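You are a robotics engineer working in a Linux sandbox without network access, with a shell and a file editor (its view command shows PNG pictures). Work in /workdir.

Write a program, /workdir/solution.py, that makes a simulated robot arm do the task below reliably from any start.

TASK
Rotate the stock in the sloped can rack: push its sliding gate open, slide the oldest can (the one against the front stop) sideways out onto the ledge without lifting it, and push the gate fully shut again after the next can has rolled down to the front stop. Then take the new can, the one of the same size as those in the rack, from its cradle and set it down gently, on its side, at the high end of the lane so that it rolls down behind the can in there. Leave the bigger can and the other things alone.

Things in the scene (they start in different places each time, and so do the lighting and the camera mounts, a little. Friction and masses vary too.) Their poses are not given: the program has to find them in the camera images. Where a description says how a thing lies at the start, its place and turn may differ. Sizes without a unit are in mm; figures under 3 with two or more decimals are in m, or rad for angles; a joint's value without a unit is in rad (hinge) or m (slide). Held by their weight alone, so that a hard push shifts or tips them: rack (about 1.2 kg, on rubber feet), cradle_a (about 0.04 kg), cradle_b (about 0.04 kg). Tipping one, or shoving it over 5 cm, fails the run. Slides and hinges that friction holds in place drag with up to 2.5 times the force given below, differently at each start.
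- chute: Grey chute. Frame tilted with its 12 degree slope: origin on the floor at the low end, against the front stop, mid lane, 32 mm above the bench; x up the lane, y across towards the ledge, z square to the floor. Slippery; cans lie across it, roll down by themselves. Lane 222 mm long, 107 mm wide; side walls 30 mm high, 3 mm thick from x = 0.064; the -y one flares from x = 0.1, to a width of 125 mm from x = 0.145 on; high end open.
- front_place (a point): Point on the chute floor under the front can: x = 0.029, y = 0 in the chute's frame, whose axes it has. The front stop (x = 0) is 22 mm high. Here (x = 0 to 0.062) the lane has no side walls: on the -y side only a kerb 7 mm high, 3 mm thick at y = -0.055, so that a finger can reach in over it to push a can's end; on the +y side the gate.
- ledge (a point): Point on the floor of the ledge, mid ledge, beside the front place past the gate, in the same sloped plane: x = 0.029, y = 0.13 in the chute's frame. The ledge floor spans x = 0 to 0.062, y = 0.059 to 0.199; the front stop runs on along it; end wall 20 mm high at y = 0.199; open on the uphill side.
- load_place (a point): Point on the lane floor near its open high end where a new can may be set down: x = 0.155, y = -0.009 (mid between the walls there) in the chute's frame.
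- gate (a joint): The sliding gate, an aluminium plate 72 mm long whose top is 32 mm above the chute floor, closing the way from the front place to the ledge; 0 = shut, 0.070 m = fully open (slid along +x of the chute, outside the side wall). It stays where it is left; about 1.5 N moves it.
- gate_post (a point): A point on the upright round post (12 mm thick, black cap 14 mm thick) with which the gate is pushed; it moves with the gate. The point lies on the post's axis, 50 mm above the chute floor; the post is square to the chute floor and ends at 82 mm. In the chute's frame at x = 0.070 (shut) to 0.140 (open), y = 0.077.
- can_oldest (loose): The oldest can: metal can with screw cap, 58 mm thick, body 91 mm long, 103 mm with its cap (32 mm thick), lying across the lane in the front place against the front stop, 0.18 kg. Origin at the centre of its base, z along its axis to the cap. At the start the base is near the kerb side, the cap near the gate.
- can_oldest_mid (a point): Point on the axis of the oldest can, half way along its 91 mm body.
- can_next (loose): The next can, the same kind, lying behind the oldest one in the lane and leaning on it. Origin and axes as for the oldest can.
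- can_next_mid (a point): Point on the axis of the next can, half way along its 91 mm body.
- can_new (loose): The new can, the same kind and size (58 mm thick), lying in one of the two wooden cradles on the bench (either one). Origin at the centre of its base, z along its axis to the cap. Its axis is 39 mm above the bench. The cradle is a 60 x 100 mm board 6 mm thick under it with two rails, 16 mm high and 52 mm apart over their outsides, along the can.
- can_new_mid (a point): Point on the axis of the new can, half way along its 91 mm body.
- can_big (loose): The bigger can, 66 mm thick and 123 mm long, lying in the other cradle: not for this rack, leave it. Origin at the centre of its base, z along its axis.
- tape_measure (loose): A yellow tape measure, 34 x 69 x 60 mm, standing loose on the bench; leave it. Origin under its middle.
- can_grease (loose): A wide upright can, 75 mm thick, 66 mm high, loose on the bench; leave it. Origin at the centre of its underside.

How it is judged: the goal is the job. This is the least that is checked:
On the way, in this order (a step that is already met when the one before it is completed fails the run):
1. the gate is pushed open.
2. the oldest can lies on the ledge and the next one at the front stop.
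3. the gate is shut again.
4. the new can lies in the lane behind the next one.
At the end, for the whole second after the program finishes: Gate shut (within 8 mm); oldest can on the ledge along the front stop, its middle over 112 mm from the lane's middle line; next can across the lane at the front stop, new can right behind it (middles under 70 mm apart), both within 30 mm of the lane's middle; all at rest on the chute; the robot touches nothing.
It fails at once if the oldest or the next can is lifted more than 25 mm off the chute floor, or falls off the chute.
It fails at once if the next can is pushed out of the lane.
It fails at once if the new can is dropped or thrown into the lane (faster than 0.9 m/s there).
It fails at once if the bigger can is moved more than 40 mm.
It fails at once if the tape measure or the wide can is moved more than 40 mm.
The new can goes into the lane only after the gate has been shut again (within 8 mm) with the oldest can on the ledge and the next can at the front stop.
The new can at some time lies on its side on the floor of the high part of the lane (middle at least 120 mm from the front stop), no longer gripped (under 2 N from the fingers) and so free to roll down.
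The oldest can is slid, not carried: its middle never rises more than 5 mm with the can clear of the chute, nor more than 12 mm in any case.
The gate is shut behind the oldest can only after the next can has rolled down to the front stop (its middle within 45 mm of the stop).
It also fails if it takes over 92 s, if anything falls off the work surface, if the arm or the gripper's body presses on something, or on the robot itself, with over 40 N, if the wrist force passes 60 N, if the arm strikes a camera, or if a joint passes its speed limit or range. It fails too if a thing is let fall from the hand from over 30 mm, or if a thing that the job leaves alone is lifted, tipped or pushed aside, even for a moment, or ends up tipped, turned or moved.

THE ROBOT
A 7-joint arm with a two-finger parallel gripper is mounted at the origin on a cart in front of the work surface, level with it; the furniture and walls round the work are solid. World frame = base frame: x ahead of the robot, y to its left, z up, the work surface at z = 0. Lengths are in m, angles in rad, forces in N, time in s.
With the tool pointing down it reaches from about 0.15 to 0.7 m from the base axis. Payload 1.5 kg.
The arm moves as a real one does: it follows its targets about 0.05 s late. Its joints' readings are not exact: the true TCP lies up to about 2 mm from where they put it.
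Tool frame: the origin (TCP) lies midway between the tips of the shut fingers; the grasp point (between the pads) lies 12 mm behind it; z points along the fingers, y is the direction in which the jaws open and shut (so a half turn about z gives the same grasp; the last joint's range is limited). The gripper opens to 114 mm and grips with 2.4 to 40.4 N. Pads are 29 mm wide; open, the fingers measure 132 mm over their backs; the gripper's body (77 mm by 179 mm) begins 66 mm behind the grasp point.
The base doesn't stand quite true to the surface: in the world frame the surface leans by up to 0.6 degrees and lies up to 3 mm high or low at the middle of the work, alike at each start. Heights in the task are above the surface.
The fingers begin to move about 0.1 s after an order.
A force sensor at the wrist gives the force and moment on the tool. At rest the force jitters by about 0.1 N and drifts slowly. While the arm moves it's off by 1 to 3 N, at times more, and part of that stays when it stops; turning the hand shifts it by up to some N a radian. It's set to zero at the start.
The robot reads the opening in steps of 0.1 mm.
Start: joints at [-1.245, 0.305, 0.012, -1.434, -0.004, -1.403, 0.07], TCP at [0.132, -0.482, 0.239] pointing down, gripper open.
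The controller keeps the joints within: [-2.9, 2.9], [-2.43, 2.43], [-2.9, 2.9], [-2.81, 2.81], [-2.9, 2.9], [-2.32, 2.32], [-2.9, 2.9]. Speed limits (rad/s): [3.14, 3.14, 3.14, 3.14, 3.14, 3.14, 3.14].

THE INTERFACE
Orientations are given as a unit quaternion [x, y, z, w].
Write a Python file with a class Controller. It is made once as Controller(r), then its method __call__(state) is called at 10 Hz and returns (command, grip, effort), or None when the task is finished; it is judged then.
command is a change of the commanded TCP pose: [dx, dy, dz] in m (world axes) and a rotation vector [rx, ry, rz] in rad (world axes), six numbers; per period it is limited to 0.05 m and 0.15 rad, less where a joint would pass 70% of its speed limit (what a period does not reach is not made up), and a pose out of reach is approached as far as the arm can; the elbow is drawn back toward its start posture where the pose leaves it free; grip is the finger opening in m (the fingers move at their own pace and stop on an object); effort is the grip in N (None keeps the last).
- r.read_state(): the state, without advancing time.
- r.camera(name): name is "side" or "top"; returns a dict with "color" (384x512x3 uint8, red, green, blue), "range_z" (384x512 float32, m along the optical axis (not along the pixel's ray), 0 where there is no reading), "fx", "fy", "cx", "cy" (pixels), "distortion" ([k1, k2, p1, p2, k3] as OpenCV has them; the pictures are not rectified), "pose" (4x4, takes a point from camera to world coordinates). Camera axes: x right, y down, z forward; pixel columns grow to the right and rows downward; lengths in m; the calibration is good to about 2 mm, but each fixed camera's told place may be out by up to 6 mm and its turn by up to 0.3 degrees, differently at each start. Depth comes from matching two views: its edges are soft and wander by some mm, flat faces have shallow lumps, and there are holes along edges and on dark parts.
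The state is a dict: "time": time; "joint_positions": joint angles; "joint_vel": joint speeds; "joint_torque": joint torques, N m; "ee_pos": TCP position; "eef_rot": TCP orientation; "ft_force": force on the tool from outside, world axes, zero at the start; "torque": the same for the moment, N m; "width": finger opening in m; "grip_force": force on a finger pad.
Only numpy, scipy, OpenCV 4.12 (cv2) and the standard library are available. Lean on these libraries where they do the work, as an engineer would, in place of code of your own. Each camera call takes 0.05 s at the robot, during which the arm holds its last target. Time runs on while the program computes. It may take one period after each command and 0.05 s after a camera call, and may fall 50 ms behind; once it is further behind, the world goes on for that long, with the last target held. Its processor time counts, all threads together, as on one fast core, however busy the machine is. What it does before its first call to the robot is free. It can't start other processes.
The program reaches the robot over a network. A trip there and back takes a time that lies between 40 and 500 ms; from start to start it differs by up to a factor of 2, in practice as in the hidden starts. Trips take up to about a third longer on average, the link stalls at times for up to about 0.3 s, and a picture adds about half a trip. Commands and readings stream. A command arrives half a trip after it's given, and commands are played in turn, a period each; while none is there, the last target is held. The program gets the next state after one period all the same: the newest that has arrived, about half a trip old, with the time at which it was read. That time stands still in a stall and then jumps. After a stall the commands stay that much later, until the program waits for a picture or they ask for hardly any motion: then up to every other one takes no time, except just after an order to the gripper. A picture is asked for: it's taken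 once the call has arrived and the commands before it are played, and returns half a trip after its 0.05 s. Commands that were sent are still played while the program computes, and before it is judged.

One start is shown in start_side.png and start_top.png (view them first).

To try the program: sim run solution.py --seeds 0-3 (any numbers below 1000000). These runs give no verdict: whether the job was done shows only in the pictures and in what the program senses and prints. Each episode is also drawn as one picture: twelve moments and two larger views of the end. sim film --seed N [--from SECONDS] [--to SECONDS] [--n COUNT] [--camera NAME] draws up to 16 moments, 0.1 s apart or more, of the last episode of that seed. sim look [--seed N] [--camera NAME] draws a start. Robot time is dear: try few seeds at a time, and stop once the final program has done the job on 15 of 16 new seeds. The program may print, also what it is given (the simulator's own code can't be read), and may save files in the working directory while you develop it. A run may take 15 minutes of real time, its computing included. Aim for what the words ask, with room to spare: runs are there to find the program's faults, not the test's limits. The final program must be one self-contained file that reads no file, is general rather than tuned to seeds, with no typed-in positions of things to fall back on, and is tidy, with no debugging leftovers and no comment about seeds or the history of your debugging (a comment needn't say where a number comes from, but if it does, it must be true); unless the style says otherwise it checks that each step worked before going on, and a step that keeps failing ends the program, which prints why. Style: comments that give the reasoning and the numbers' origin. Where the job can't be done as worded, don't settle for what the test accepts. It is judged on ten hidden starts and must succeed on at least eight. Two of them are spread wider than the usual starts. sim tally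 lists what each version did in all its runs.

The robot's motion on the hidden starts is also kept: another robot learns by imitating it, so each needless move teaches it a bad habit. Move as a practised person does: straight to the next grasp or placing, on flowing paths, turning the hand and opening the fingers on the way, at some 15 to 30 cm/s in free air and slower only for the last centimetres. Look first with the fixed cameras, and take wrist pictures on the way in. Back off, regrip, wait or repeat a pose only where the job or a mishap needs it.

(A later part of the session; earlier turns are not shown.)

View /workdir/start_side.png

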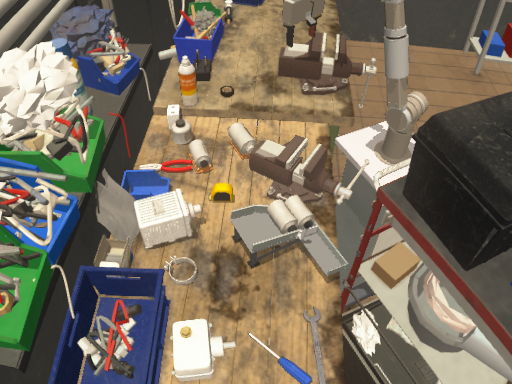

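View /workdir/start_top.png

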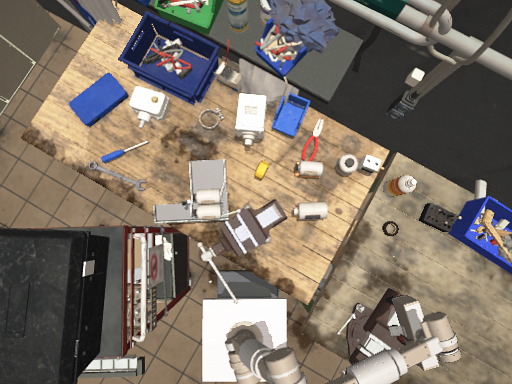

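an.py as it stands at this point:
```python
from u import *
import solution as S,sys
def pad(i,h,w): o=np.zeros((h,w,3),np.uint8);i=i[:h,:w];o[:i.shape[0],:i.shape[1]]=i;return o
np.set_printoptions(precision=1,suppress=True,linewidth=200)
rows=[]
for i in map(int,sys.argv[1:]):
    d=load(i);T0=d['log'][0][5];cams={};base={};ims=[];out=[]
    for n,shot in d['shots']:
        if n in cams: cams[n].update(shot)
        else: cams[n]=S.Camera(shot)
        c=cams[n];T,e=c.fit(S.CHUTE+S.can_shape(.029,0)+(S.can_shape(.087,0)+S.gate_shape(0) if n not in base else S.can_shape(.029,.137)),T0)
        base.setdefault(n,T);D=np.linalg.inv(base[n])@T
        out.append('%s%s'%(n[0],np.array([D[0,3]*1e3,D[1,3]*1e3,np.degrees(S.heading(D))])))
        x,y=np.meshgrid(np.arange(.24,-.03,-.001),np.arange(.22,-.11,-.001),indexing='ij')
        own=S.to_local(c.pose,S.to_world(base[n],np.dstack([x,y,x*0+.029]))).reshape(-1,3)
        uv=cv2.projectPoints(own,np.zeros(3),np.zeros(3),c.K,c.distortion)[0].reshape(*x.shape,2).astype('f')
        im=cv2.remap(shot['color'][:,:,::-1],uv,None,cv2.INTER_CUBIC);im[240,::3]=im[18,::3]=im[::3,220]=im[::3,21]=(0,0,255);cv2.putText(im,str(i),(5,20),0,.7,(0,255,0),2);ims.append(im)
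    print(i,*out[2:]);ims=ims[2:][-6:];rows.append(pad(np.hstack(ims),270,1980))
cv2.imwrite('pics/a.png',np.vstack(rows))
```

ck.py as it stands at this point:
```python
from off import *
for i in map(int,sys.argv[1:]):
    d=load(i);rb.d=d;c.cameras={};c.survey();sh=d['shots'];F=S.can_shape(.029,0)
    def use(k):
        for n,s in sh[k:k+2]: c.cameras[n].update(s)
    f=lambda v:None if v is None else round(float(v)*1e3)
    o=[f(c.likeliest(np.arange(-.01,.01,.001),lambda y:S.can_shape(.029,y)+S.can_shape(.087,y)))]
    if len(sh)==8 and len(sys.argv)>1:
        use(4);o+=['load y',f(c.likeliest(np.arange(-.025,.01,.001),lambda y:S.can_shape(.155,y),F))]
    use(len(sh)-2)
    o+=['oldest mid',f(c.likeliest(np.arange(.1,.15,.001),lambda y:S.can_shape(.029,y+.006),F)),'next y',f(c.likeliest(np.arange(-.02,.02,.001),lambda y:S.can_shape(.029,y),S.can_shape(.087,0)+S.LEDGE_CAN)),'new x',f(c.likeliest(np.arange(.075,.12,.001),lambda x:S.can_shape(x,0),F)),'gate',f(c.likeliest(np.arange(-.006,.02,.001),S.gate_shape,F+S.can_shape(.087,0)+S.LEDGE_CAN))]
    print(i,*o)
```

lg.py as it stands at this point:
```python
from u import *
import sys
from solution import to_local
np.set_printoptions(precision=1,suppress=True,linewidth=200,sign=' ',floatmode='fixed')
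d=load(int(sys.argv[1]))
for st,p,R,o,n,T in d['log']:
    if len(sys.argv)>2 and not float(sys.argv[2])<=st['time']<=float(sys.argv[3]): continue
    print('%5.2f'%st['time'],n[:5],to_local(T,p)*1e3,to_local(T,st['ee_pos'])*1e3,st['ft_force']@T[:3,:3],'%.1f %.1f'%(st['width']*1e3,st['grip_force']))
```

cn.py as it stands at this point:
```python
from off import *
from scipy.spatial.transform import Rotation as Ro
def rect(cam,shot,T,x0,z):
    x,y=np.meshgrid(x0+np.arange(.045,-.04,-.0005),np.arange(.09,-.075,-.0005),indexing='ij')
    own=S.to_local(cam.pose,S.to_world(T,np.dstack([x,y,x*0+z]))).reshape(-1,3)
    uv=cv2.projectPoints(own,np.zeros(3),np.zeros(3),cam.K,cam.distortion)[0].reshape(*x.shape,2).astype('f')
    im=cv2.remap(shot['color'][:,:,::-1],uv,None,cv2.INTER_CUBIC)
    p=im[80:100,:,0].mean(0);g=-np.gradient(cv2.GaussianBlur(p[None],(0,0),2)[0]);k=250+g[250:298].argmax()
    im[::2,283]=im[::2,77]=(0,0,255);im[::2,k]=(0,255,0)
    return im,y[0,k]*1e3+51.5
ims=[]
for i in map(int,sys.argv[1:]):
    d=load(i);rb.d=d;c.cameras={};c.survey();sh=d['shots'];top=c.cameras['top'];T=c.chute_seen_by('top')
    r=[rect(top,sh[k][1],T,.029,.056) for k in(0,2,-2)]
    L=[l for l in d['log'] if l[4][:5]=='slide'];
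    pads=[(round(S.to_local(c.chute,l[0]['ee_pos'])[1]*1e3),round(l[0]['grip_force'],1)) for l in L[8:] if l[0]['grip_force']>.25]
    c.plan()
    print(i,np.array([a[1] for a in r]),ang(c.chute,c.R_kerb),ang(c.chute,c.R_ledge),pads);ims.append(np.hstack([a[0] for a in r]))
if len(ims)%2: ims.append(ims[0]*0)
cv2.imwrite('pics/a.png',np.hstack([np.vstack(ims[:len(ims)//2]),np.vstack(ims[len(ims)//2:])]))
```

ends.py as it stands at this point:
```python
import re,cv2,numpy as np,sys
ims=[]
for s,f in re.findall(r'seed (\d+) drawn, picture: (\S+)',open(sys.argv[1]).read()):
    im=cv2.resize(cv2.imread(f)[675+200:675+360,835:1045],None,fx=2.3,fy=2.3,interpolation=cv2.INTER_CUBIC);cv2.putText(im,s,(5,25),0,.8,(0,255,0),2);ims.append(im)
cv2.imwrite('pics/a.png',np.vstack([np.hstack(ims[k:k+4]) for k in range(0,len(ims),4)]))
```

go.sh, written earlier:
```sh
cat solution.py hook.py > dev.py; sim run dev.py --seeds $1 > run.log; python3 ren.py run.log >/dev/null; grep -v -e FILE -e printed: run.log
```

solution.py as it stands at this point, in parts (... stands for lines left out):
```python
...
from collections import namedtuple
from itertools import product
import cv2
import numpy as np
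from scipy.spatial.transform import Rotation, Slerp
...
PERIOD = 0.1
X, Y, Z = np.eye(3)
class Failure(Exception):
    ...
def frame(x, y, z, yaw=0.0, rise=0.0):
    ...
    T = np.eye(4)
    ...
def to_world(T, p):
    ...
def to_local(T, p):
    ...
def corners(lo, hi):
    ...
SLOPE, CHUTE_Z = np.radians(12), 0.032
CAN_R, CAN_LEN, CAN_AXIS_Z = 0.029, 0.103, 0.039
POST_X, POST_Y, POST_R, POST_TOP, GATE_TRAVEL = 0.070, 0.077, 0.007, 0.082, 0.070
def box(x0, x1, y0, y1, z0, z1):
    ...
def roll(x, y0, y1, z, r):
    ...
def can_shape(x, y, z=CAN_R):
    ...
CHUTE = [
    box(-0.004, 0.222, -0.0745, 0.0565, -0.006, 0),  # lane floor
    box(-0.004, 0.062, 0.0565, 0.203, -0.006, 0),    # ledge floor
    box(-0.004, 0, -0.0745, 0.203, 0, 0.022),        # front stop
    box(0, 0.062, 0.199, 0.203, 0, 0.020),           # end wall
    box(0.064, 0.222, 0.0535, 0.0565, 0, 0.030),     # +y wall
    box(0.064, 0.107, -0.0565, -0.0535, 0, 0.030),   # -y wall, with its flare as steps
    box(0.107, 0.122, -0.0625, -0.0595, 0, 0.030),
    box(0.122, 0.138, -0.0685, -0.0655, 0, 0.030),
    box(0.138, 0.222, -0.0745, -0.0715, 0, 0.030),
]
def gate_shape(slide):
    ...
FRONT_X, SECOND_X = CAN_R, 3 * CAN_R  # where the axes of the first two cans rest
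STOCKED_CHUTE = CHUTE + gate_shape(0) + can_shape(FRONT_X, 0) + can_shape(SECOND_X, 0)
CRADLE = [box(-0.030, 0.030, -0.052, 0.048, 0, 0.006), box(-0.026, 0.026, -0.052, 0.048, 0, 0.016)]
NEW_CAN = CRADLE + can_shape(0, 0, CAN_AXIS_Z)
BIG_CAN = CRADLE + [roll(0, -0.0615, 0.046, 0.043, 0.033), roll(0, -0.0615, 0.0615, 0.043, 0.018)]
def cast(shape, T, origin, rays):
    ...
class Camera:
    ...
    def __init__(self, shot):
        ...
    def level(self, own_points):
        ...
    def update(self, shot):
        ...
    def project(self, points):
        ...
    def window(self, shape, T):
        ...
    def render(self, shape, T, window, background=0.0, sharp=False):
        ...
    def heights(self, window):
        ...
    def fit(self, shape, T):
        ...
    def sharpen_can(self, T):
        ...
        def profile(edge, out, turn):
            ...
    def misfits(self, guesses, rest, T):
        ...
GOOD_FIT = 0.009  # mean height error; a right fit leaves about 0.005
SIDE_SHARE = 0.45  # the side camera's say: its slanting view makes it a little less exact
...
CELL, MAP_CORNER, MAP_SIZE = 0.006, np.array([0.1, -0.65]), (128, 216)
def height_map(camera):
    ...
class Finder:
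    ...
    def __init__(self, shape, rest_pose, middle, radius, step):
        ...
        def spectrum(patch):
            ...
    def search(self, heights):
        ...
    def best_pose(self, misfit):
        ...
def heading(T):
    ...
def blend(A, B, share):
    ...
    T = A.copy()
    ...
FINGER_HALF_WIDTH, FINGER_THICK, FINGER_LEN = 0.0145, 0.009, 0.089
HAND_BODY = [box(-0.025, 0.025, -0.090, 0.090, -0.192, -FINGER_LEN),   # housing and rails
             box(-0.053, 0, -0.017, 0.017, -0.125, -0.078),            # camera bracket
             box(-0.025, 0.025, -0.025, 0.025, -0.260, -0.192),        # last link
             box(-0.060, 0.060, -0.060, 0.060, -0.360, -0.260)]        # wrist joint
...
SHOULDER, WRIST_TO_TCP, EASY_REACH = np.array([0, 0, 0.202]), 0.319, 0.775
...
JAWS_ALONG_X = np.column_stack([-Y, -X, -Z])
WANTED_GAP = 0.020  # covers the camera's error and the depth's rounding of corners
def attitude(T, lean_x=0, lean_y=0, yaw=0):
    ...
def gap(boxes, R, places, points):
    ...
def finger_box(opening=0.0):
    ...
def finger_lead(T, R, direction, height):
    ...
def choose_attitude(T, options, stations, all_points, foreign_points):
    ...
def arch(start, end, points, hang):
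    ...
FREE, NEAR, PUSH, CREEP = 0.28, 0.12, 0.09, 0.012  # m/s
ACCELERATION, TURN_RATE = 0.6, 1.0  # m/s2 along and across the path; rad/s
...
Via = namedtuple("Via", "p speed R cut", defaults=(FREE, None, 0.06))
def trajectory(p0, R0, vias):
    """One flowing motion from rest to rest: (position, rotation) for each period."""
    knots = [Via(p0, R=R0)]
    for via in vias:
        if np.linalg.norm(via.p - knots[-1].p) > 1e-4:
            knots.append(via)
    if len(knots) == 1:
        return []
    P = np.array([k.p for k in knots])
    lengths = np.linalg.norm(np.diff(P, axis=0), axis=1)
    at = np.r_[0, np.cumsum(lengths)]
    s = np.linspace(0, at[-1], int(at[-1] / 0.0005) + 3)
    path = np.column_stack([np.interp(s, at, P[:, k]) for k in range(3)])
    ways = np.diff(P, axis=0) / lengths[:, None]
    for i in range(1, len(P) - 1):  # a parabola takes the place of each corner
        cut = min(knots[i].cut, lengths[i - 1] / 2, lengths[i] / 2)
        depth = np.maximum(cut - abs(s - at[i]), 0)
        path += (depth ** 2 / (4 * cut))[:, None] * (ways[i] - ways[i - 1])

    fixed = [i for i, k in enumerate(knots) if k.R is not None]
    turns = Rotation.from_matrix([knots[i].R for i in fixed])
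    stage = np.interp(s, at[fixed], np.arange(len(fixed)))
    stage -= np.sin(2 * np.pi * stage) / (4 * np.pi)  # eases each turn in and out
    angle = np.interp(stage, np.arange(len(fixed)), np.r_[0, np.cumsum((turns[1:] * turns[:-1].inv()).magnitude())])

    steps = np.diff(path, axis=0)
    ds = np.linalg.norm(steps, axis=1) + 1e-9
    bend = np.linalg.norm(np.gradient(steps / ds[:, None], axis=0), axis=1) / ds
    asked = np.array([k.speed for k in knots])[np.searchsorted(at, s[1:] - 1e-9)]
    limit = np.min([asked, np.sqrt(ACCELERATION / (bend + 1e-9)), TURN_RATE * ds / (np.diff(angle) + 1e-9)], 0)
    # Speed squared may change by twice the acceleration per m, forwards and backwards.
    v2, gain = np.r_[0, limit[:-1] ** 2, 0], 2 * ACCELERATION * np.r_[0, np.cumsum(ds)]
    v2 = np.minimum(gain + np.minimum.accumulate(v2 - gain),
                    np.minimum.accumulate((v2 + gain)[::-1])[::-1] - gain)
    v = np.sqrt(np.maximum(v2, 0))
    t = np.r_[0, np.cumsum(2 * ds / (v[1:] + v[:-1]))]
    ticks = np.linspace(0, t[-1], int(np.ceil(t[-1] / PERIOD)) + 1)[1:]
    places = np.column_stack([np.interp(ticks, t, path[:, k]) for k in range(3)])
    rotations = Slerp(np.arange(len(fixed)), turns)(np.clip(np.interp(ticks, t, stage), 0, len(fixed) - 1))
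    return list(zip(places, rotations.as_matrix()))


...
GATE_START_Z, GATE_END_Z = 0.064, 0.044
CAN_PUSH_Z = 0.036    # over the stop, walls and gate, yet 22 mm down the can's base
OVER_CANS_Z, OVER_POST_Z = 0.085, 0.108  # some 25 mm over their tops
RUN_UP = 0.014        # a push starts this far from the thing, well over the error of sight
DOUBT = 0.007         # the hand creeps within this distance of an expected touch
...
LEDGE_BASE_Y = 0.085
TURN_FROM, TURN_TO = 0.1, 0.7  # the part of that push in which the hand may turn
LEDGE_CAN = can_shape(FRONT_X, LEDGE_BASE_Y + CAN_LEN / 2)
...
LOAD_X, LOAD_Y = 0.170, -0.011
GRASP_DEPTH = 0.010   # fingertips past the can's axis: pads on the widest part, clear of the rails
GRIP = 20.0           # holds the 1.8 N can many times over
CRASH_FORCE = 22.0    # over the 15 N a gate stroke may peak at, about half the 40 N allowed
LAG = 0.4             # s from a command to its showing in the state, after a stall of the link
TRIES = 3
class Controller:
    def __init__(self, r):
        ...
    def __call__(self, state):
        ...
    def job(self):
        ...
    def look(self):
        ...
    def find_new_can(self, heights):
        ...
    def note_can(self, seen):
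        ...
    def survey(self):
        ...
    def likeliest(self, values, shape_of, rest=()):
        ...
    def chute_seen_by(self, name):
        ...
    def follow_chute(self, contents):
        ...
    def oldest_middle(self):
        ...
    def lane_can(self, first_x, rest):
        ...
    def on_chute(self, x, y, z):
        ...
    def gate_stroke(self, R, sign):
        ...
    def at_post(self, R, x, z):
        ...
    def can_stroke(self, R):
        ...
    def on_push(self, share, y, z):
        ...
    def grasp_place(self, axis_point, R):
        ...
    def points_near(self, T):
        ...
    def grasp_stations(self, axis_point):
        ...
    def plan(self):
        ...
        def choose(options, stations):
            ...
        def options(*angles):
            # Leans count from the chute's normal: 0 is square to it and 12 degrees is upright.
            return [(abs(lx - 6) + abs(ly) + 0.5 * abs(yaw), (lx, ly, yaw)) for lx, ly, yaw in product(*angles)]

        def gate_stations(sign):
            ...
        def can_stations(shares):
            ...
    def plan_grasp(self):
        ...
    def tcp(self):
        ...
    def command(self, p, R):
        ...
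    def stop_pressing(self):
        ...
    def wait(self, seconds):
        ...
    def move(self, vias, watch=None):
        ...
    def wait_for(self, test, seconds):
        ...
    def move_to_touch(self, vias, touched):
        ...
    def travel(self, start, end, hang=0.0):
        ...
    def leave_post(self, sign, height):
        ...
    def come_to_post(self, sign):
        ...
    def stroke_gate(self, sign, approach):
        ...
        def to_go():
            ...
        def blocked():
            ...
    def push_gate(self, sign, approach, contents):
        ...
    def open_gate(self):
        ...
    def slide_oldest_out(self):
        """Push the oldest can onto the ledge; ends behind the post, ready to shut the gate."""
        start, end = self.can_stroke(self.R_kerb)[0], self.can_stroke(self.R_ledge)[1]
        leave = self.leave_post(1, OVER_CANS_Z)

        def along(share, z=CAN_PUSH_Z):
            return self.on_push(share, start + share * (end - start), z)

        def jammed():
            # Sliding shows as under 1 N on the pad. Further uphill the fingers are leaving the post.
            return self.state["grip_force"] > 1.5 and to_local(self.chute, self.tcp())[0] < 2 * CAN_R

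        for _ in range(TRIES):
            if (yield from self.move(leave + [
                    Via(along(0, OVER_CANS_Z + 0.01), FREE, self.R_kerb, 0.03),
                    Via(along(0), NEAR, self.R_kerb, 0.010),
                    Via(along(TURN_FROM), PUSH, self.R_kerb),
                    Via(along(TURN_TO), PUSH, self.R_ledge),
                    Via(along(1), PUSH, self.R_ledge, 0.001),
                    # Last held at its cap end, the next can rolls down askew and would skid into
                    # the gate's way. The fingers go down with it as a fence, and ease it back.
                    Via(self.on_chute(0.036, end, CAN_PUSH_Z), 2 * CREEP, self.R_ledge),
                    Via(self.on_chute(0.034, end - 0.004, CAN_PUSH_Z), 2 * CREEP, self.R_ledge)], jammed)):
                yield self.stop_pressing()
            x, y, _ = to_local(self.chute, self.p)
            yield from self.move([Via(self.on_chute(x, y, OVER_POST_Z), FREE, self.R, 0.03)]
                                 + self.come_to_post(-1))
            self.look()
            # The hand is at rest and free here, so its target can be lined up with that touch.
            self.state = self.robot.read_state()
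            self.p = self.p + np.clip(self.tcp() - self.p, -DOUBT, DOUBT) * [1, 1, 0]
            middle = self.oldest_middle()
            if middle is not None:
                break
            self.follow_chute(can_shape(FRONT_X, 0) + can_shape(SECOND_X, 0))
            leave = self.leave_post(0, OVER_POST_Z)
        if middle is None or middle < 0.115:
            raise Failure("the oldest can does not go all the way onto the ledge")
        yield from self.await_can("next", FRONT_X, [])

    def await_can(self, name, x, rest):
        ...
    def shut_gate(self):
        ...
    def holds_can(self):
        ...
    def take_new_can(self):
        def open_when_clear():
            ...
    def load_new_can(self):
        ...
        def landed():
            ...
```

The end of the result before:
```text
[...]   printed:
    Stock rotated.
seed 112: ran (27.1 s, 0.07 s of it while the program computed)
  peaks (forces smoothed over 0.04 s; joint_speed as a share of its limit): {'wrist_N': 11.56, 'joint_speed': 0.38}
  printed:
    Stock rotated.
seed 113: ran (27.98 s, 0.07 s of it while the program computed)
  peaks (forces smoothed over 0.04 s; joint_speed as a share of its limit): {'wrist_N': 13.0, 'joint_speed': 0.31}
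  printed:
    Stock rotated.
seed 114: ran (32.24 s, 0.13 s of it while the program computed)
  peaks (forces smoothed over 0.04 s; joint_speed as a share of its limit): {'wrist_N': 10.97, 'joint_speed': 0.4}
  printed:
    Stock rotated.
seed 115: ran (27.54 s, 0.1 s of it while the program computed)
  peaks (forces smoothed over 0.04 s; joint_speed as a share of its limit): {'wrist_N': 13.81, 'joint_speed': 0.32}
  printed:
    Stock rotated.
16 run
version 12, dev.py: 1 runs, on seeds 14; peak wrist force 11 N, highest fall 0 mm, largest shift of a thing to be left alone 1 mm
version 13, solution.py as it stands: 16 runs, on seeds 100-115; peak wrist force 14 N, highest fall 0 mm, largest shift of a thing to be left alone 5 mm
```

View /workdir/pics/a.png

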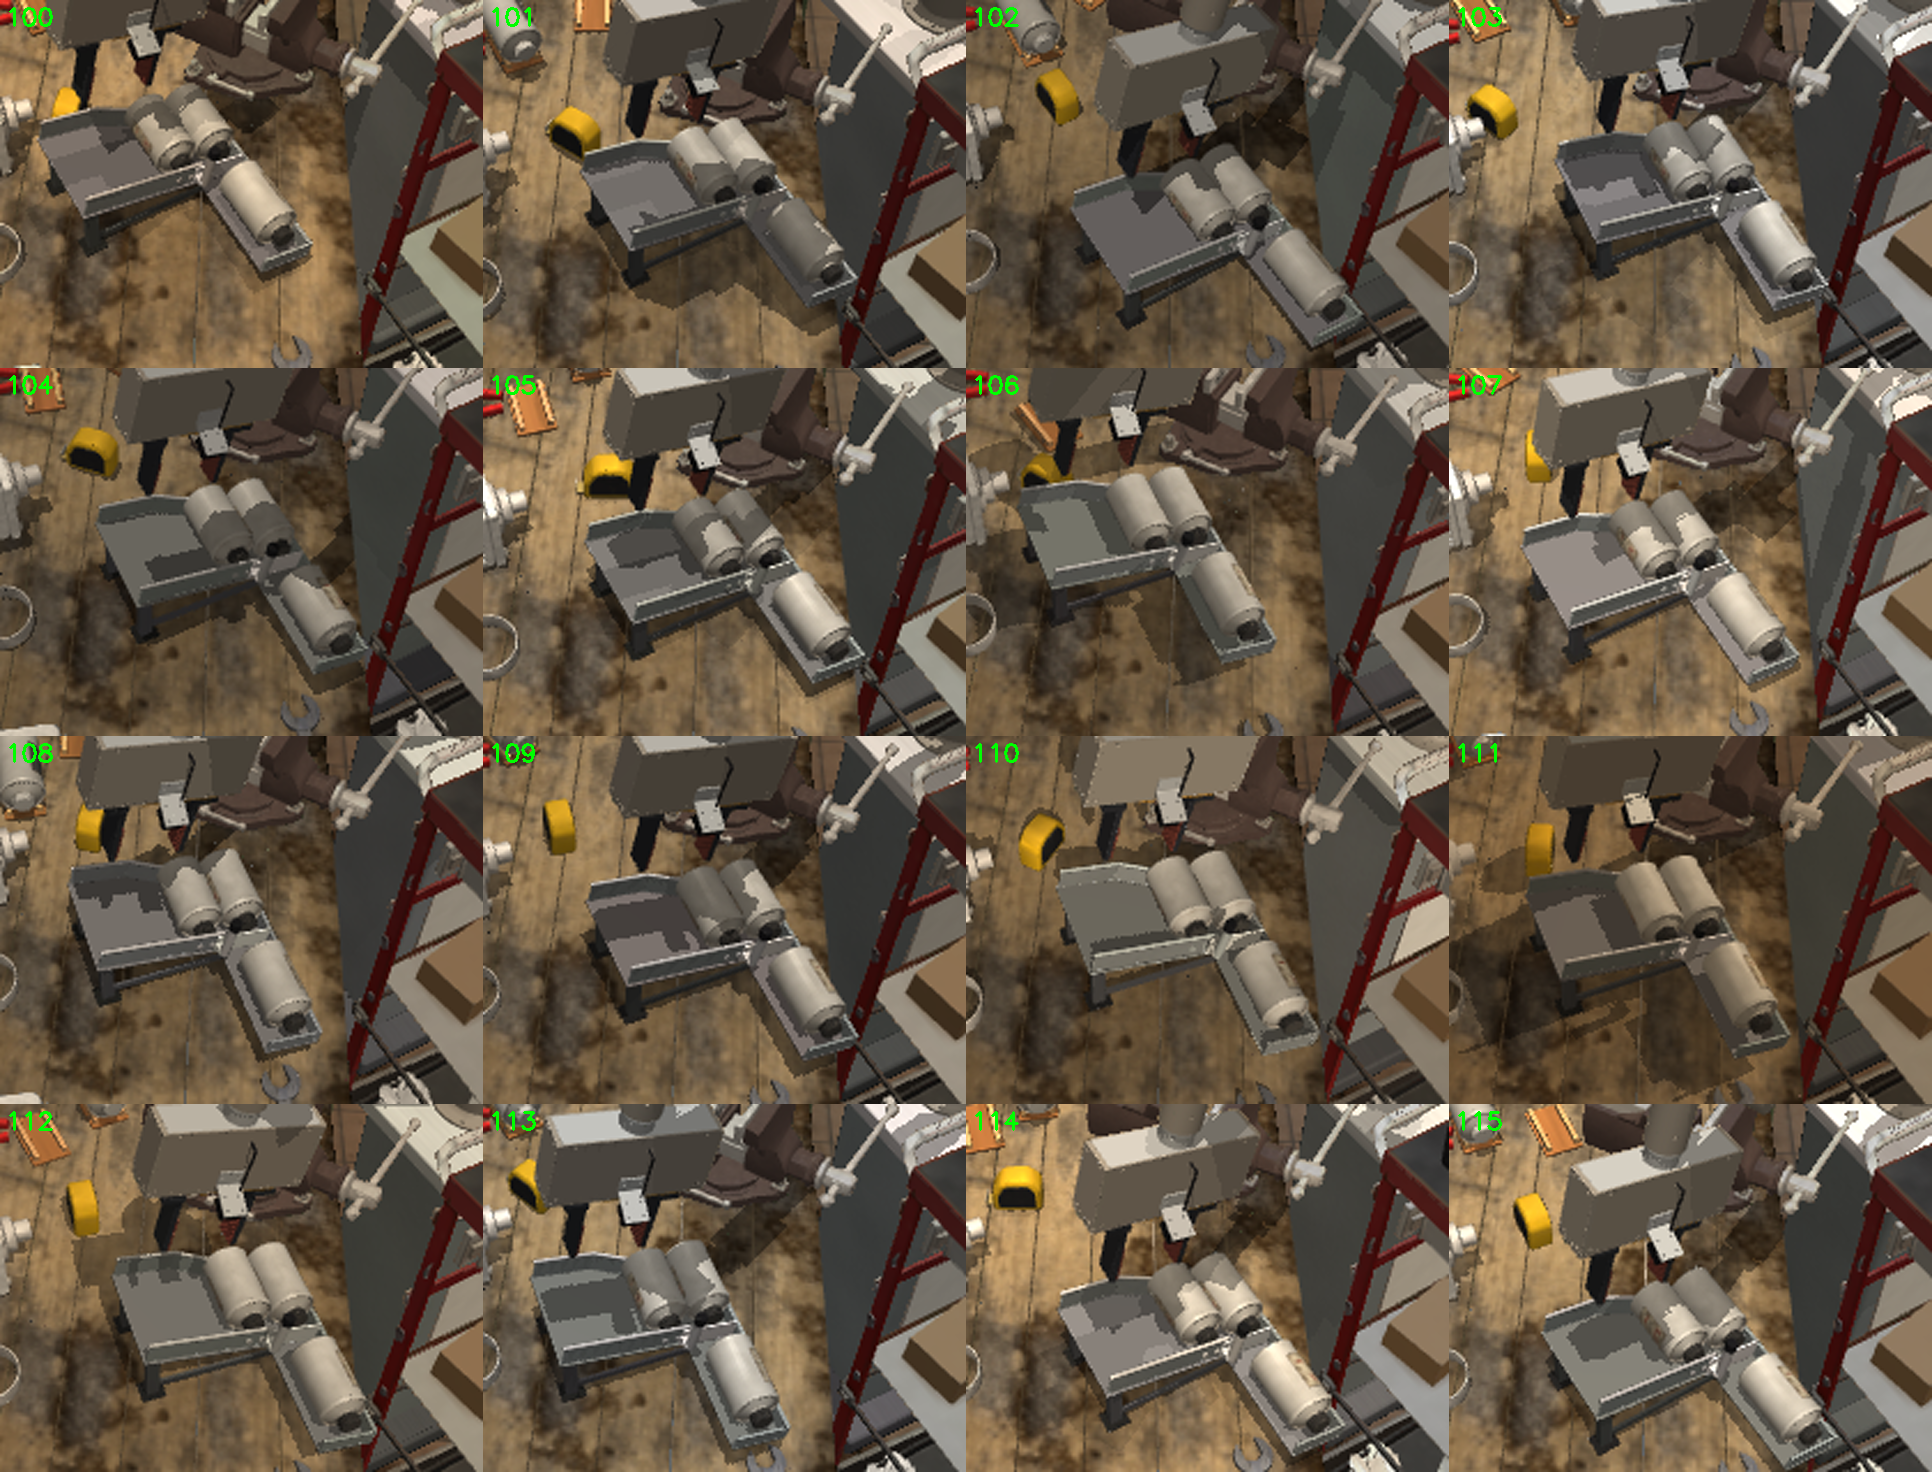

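```bash
cd /workdir; cat > dbg.py <<'E'

class Controller(Controller):
    def stroke_gate(s,sign,app):
        r=yield from super().stroke_gate(sign,app); print('stroke',sign,r,s.state['time'],to_local(s.chute,s.tcp()),to_local(s.chute,s.p)); return r
    def job(s):
        s.survey(); s.plan()
        yield from s.open_gate()
        yield from s.slide_oldest_out()
        yield from s.shut_gate()
E
bash go.sh 114 dbg.py; python3 an.py 114; python3 ck.py 114; python3 lg.py 114 4 8
```

View /workdir/pics/a.png

```text
seed 114: ran (21.35 s, 0.13 s of it while the program computed)
  peaks (forces smoothed over 0.04 s; joint_speed as a share of its limit): {'wrist_N': 10.97, 'joint_speed': 0.34}
    stroke 1 True 6.625 [0.12007213 0.08597297 0.04745838] [0.12546301 0.08655297 0.04575344]
    stroke -1 True 19.9917 [0.08547266 0.07592282 0.04757505] [0.08173731 0.07700859 0.04614006]
seed 114 drawn, picture: /workdir/pics/film_70_114.png
1 run
114 t[-0.4  5.8 -1.3] s[-0.3  1.   0.4] t[1.2 1.  0.1] s[ 0.2  1.8 -0.4]
114 1 oldest mid 137 next y 1 new x None gate None
 4.03 open_ [  36.3   60.7  117.1] [  35.1   47.3  153.9] [ 0.0  0.0 -1.3] 0.4 0.0
 4.12 open_ [  36.1   64.7  105.9] [  34.1   53.4  136.0] [ 1.1 -0.3 -1.2] 0.4 0.0
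 4.22 open_ [ 36.1  68.7  94.7] [  34.1   58.2  123.1] [ 0.6 -0.6 -1.0] 0.4 0.0
 4.33 open_ [ 36.1  72.8  83.5] [  34.2   62.8  111.0] [-0.5  0.0  0.1] 0.4 0.0
 4.41 open_ [ 36.3  76.8  72.5] [  34.1   66.4  100.7] [-0.5  0.2 -0.2] 0.4 0.0
 4.52 open_ [ 40.0  79.5  65.3] [ 33.9  70.9  87.6] [ 0.9  0.0 -0.9] 0.4 0.0
 4.62 open_ [ 47.9  80.7  61.8] [ 34.0  75.0  75.9] [ 0.5 -0.7  0.2] 0.4 0.0
 4.72 open_ [ 56.7  81.3  60.3] [ 33.4  77.4  65.1] [-1.0  0.3 -0.1] 0.4 0.0
 4.83 open_ [ 65.4  81.9  58.7] [ 42.2  79.9  61.7] [ 0.4 -0.3 -0.1] 0.4 0.0
 4.92 open_ [ 74.2  82.4  57.1] [ 52.8  79.7  60.4] [ 0.6 -0.3 -0.3] 0.4 0.0
 5.03 open_ [ 82.9  83.0  55.5] [ 58.8  80.6  59.2] [-2.8 -1.9  2.2] 0.4 1.7
 5.12 open_ [ 91.7  83.6  53.9] [ 68.5  81.6  58.1] [-3.6 -2.2  3.1] 0.4 1.8
 5.22 open_ [ 100.4   84.2   52.3] [ 77.6  82.6  56.8] [-3.5 -1.2  2.6] 0.4 1.8
 5.32 open_ [ 108.9   84.7   50.8] [ 85.6  83.4  55.5] [-3.2 -1.4  3.3] 0.4 1.8
 5.42 open_ [ 113.1   85.0   49.9] [ 94.4  84.2  54.0] [-3.1 -1.1  2.6] 0.4 1.8
 5.52 open_ [ 114.3   85.2   49.6] [ 103.1   84.9   52.5] [-3.5 -1.0  3.7] 0.4 1.8
 5.62 open_ [ 115.4   85.3   49.2] [ 109.1   85.3   51.4] [-3.7 -0.8  4.1] 0.4 1.7
 5.72 open_ [ 116.5   85.4   48.8] [ 111.1   85.4   50.9] [-3.0 -1.0  3.7] 0.4 1.7
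 5.83 open_ [ 117.6   85.6   48.4] [ 112.3   85.5   50.5] [-3.1 -1.0  3.9] 0.4 1.7
 5.92 open_ [ 118.8   85.7   48.1] [ 113.4   85.7   49.9] [-2.9 -1.2  3.5] 0.4 1.7
 6.03 open_ [ 119.9   85.9   47.7] [ 113.9   85.7   49.7] [-3.2 -1.0  3.6] 0.4 1.7
 6.12 open_ [ 121.0   86.0   47.3] [ 115.5   85.7   49.4] [-3.2 -0.9  3.5] 0.4 1.7
 6.22 open_ [ 122.1   86.1   46.9] [ 116.6   85.8   48.9] [-3.5 -0.8  3.3] 0.4 1.7
 6.32 open_ [ 123.2   86.3   46.5] [ 117.6   85.8   48.5] [-2.9 -0.6  3.3] 0.4 1.7
 6.42 open_ [ 124.3   86.4   46.1] [ 118.9   85.9   48.0] [-3.1 -0.9  3.8] 0.4 1.7
 6.53 open_ [ 125.5   86.6   45.8] [ 119.9   85.9   47.6] [-3.3 -1.1  3.8] 0.4 1.9
 6.62 slide [ 122.6   86.6   46.4] [ 120.0   86.0   47.5] [-5.3 -2.1  5.8] 0.4 2.9
 6.72 slide [ 115.2   86.6   48.5] [ 120.0   86.0   47.4] [-6.9 -2.8  7.6] 0.4 3.8
 6.82 slide [ 111.6   86.6   54.0] [ 120.4   86.1   47.4] [-6.2 -2.7  6.9] 0.4 3.4
 6.92 slide [ 111.5   86.6   64.5] [ 120.1   86.6   45.9] [-0.6 -0.6  0.5] 0.4 0.3
 7.03 slide [ 110.7   84.9   76.6] [ 114.6   81.9   46.6] [-1.0 -0.9 -0.7] 0.4 0.0
 7.12 slide [ 108.1   79.4   83.3] [ 113.0   79.8   54.3] [-0.5 -0.2 -0.3] 0.4 0.0
 7.22 slide [ 103.3   69.2   86.0] [ 109.6   81.0   65.0] [-0.7 -0.7  0.1] 0.4 0.0
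 7.33 slide [ 95.8  53.4  87.0] [ 107.0   82.5   78.9] [ 0.4  0.9 -0.4] 0.4 0.0
 7.42 slide [ 85.9  32.3  88.3] [ 103.5   81.7   88.0] [ 0.7  2.7  1.0] 0.4 0.0
 7.53 slide [ 74.2   7.4  89.7] [ 97.8  66.7  88.9] [-0.8  0.2 -0.0] 0.4 0.0
 7.62 slide [ 62.4 -17.6  91.3] [ 90.5  46.0  89.0] [ 0.6  1.0 -1.1] 0.4 0.0
 7.72 slide [ 51.8 -40.1  92.6] [ 81.9  18.7  89.7] [ 1.1 -1.2  0.5] 0.4 0.0
 7.83 slide [ 43.6 -57.4  93.5] [69.9 -5.4 91.7] [ 0.1 -0.0  0.8] 0.4 0.0
 7.92 slide [ 38.1 -69.2  90.5] [ 56.4 -23.8  93.6] [ 0.6 -0.7  0.2] 0.4 0.0
```

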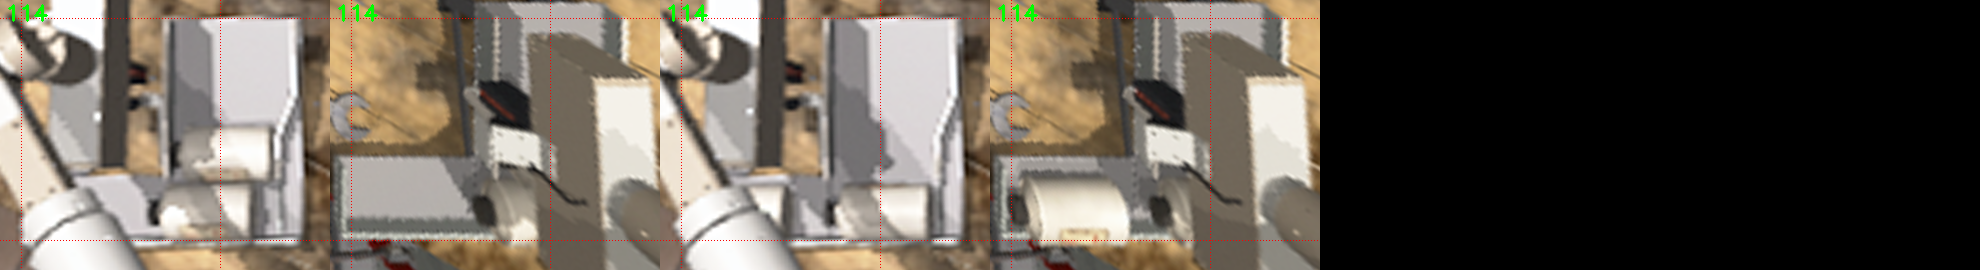

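```bash
cd /workdir; python3 lg.py 114 7.9 10; python3 lg.py 114 13.3 16; python3 cn.py 114
```

```text
 7.92 slide [ 38.1 -69.2  90.5] [ 56.4 -23.8  93.6] [ 0.6 -0.7  0.2] 0.4 0.0
 8.02 slide [ 34.8 -76.3  83.2] [ 46.4 -40.9  94.9] [-1.3 -0.2 -1.1] 0.4 0.0
 8.11 slide [ 33.2 -79.6  72.1] [ 39.8 -57.8  95.1] [-0.6 -0.8  1.2] 0.4 0.0
 8.22 slide [ 33.0 -80.0  60.3] [ 35.2 -72.1  89.7] [ 0.0 -0.3 -0.1] 0.4 0.0
 8.32 slide [ 33.0 -80.0  48.4] [ 33.3 -78.3  82.8] [-0.2 -0.3 -0.1] 0.4 0.0
 8.41 slide [ 33.0 -79.3  39.5] [ 31.7 -79.5  73.4] [-0.9  1.0 -0.1] 0.4 0.0
 8.53 slide [ 33.0 -74.5  36.2] [ 31.2 -79.6  58.3] [ 0.2 -0.6 -1.1] 0.4 0.0
 8.62 slide [ 33.2 -65.9  36.0] [ 30.5 -79.6  46.5] [ 0.1 -0.4 -0.2] 0.4 0.0
 8.72 slide [ 34.0 -57.0  36.0] [ 30.5 -79.6  39.2] [-0.1 -0.7 -0.5] 0.4 0.0
 8.82 slide [ 35.0 -48.1  36.0] [ 28.5 -74.7  35.5] [-0.6 -0.6 -0.7] 0.4 0.0
 8.93 slide [ 29.7 -65.3  35.8] [ 29.6 -65.3  35.9] [ 0.3  1.2 -0.1] 0.4 2.2
 9.03 slide [ 29.7 -65.3  38.6] [ 31.2 -56.0  36.3] [ 0.1 -0.3  0.6] 0.4 0.1
 9.12 slide [ 29.7 -65.3  46.9] [ 32.3 -47.5  35.9] [ 0.9  6.3  0.6] 0.4 0.0
 9.22 slide [ 29.7 -65.3  60.6] [ 26.3 -66.0  35.6] [-3.1  0.3 -1.5] 0.4 0.0
 9.32 slide [ 29.7 -65.3  79.0] [ 28.2 -69.6  39.2] [ 0.5 -1.6 -0.3] 0.4 0.0
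 9.43 slide [ 31.6 -63.4  93.5] [ 23.1 -63.2  49.9] [-0.7  2.6 -0.6] 0.4 0.0
 9.53 slide [ 36.4 -58.6 103.0] [ 25.7 -66.6  66.3] [-1.2 -0.1  0.0] 0.4 0.0
 9.62 slide [ 44.2 -50.6 108.7] [ 27.5 -66.5  84.3] [-0.9  0.6 -0.9] 0.4 0.0
 9.72 slide [ 56.2 -38.5 110.8] [ 30.0 -63.9  96.8] [ 0.1 -0.5  0.5] 0.4 0.0
 9.82 slide [ 72.0 -22.4 112.5] [ 36.3 -58.0 107.1] [-0.5  0.0 -1.2] 0.4 0.0
 9.93 slide [ 90.7  -3.4 114.5] [ 47.1 -49.3 113.4] [-1.1  0.1  0.2] 0.4 0.0
13.31 slide [ 33.0 -78.3  38.1] [ 33.5 -77.2  62.5] [-0.5  0.0 -0.2] 0.4 0.0
13.42 slide [ 33.0 -72.2  36.0] [ 32.7 -77.6  48.6] [ 0.1 -0.6 -0.8] 0.4 0.0
13.52 slide [ 33.3 -63.5  36.0] [ 32.2 -76.9  40.0] [ 0.5 -0.4 -0.9] 0.4 0.0
13.62 slide [ 34.2 -54.7  36.0] [ 30.1 -73.9  35.9] [-1.1 -0.6 -0.3] 0.4 0.0
13.72 slide [ 35.3 -46.0  36.0] [ 31.0 -66.4  35.4] [-0.4 -0.0  0.4] 0.4 0.0
13.81 slide [ 36.4 -37.3  36.0] [ 32.4 -56.8  36.0] [-0.3 -0.6 -1.4] 0.4 0.0
13.92 slide [ 37.4 -28.6  36.0] [ 33.4 -46.2  36.4] [-0.3 -1.7  0.1] 0.4 0.3
14.01 slide [ 38.5 -19.8  36.0] [ 34.5 -37.7  36.3] [-1.1  0.2  0.3] 0.4 0.1
14.11 slide [ 39.6 -11.1  36.0] [ 35.7 -28.7  36.4] [-0.9 -0.7 -0.8] 0.4 0.1
14.22 slide [40.6 -2.4 36.0] [ 37.1 -19.3  36.4] [-0.4 -0.8 -0.3] 0.4 0.1
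14.32 slide [ 41.7   6.3  36.0] [ 38.4 -10.9  36.3] [ 0.0 -0.2  0.3] 0.4 0.1
14.41 slide [ 42.5  15.1  36.0] [39.7 -3.5 36.3] [ 0.2 -0.3 -0.2] 0.4 0.1
14.51 slide [ 43.2  23.9  36.0] [ 40.9   4.9  36.2] [-0.7 -0.9 -0.5] 0.4 0.1
14.62 slide [ 43.7  32.6  36.0] [ 41.7  15.0  36.3] [-0.2 -0.2 -0.1] 0.4 0.1
14.72 slide [ 43.9  41.4  36.0] [ 42.2  24.1  36.4] [-0.9 -0.0 -0.0] 0.4 0.1
14.82 slide [ 44.0  50.2  36.0] [ 42.4  33.3  36.5] [ 0.3  0.1 -1.2] 0.4 0.9
14.92 slide [ 44.0  59.0  36.0] [ 42.5  41.9  36.5] [-0.4 -0.0 -0.1] 0.4 0.2
15.02 slide [ 44.0  67.2  36.0] [ 42.6  50.9  36.5] [-0.6 -0.3  0.4] 0.4 0.2
15.12 slide [ 43.2  70.5  36.0] [ 42.9  59.9  36.6] [-0.8 -0.1  0.1] 0.4 0.1
15.21 slide [ 40.8  70.5  36.0] [ 42.8  67.6  36.6] [ 0.3 -0.7  0.1] 0.4 0.1
15.31 slide [ 38.5  70.5  36.0] [ 42.7  74.9  36.5] [ 0.4  0.7  0.0] 0.4 0.0
15.42 slide [ 36.3  70.0  36.0] [ 39.7  75.5  36.6] [ 0.3  0.4  0.0] 0.4 0.0
15.51 slide [ 34.8  68.1  36.0] [ 37.7  73.8  34.3] [-0.3 -0.1 -1.0] 0.4 0.0
15.62 slide [ 34.0  66.5  36.0] [ 35.4  71.6  34.0] [ 0.2 -0.3 -0.7] 0.4 0.0
15.72 slide [ 34.0  66.5  39.0] [ 34.2  70.1  34.7] [ 0.1 -0.2 -0.6] 0.4 0.0
15.82 slide [ 34.0  66.5  47.8] [ 33.6  69.3  35.6] [-0.1  0.2 -0.6] 0.4 0.1
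15.92 slide [ 34.0  66.5  62.5] [ 32.9  68.3  38.4] [-0.1  0.0 -0.4] 0.4 0.1
114 [-1.5 16.5  1. ] (6 0 0) (12 0 0) [(-65, 2.2), (-44, 0.3), (35, 0.9)]
```

```bash
cd /workdir; python3 - <<'E'
s=open('solution.py').read()
def rep(a,b,n=1):
    global s
    assert s.count(a)==n,(s.count(a),a); s=s.replace(a,b)
rep('''            # Sliding shows as under 1 N on the pad. Further uphill the fingers are leaving the post.
            return self.state["grip_force"] > 1.5 and to_local(self.chute, self.tcp())[0] < 2 * CAN_R
''','''            # Sliding shows as under 1 N on the pad, but meeting the can may give one high
            # reading, so a jam takes two in a row. Further uphill the fingers are leaving the post.
            if self.state["grip_force"] > 1.5 and to_local(self.chute, self.tcp())[0] < 2 * CAN_R:
                hard_times.add(self.state["time"])
            else:
                hard_times.clear()
            return len(hard_times) > 1
''')
rep('''        leave = self.leave_post(1, OVER_CANS_Z)
''','''        leave, hard_times = self.leave_post(1, OVER_CANS_Z), set()
''')
rep('''    angle = np.interp(stage, np.arange(len(fixed)), np.r_[0, np.cumsum((turns[1:] * turns[:-1].inv()).magnitude())])
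''','''    turned = np.r_[0, np.cumsum((turns[1:] * turns[:-1].inv()).magnitude())]
    angle = np.interp(stage, np.arange(len(fixed)), turned)
''')
rep('''    limit = np.min([asked, np.sqrt(ACCELERATION / (bend + 1e-9)), TURN_RATE * ds / (np.diff(angle) + 1e-9)], 0)
''','''    limit = np.min([asked, np.sqrt(ACCELERATION / (bend + 1e-9)),
                    TURN_RATE * ds / (np.diff(angle) + 1e-9)], 0)
''')
rep(''' (lx, ly, yaw)) for lx, ly, yaw in product(*angles)]''',''' (lx, ly, yaw))
                    for lx, ly, yaw in product(*angles)]''')
open('solution.py','w').write(s)
E
sim run solution.py --seeds 114 | grep -v printed; sim run solution.py --seeds 200-215 > final.log; grep -v -e drawn -e printed final.log | paste - - - | sed 's/peaks.*limit)//'; sim tally | tail -1; python3 ends.py final.log; grep -n -i -e 'print(' -e seed -e 'open(' solution.py
```

View /workdir/pics/a.png

```text
seed 114: ran (27.37 s, 0.08 s of it while the program computed)
  peaks (forces smoothed over 0.04 s; joint_speed as a share of its limit): {'wrist_N': 10.97, 'joint_speed': 0.25}
    Stock rotated.
seed 114 drawn, picture: /workdir/pics/film_71_114.png
1 run
seed 200: ran (26.52 s, 0.08 s of it while the program computed)	  : {'wrist_N': 8.95, 'joint_speed': 0.5}	    Stock rotated.
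seed 201: ran (26.77 s, 0.06 s of it while the program computed)	  : {'wrist_N': 12.92, 'joint_speed': 0.39}	    Stock rotated.
seed 202: ran (27.24 s, 0.08 s of it while the program computed)	  : {'wrist_N': 10.41, 'joint_speed': 0.26}	    Stock rotated.
seed 203: ran (28.42 s, 0.07 s of it while the program computed)	  : {'wrist_N': 11.98, 'joint_speed': 0.34}	    Stock rotated.
seed 204: ran (27.17 s, 0.07 s of it while the program computed)	  : {'wrist_N': 12.46, 'joint_speed': 0.42}	    Stock rotated.
seed 205: ran (25.97 s, 0.06 s of it while the program computed)	  : {'wrist_N': 12.41, 'joint_speed': 0.56}	    Stock rotated.
seed 206: ran (27.42 s, 0.07 s of it while the program computed)	  : {'wrist_N': 11.19, 'joint_speed': 0.25}	    Stock rotated.
seed 207: ran (25.42 s, 0.08 s of it while the program computed)	  : {'wrist_N': 11.56, 'joint_speed': 0.4}	    Stock rotated.
seed 208: ran (27.5 s, 0.07 s of it while the program computed)	  : {'wrist_N': 11.96, 'joint_speed': 0.31}	    Stock rotated.
seed 209: ran (25.67 s, 0.05 s of it while the program computed)	  : {'wrist_N': 12.43, 'joint_speed': 0.37}	    Stock rotated.
seed 210: ran (26.57 s, 0.07 s of it while the program computed)	  : {'wrist_N': 12.39, 'joint_speed': 0.31}	    Stock rotated.
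seed 211: ran (24.83 s, 0.07 s of it while the program computed)	  : {'wrist_N': 11.09, 'joint_speed': 0.38}	    Stock rotated.
seed 212: ran (25.32 s)	  : {'wrist_N': 10.36, 'joint_speed': 0.32}	    Stock rotated.
seed 213: ran (26.47 s, 0.07 s of it while the program computed)	  : {'wrist_N': 9.01, 'joint_speed': 0.34}	    Stock rotated.
seed 214: ran (26.91 s, 0.07 s of it while the program computed)	  : {'wrist_N': 10.38, 'joint_speed': 0.38}	    Stock rotated.
seed 215: ran (27.4 s, 0.07 s of it while the program computed)	  : {'wrist_N': 9.69, 'joint_speed': 0.38}	    Stock rotated.
16 run		
version 15, solution.py as it stands: 17 runs, on seeds 114,200-215; peak wrist force 13 N, highest fall 0 mm, largest shift of a thing to be left alone 4 mm
531:            print("Stopped:", failure)
542:        print("Stock rotated.")
```

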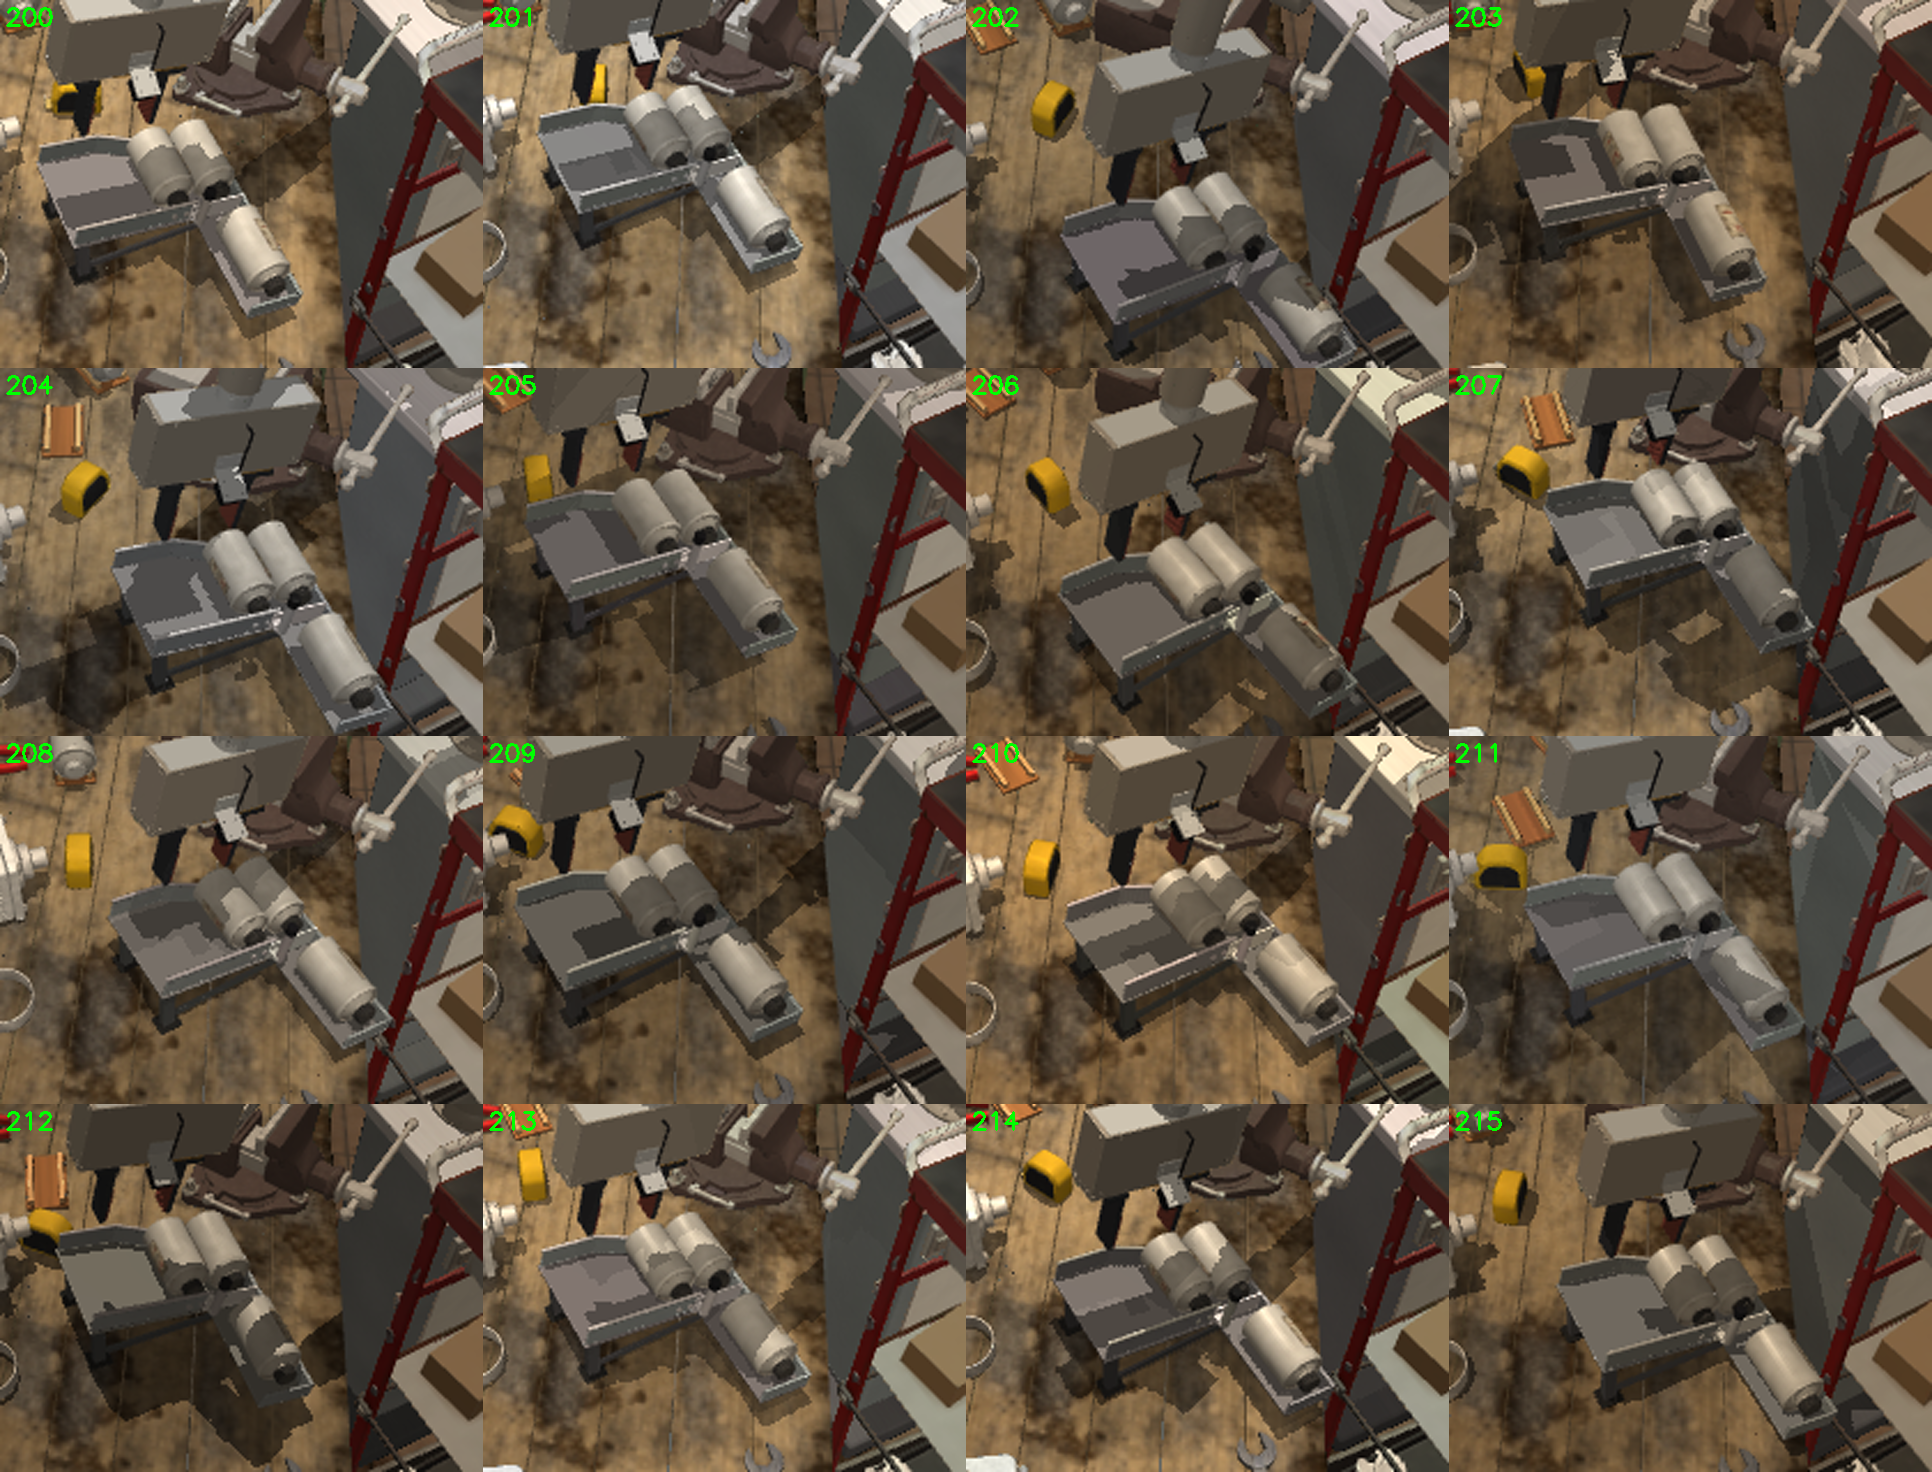

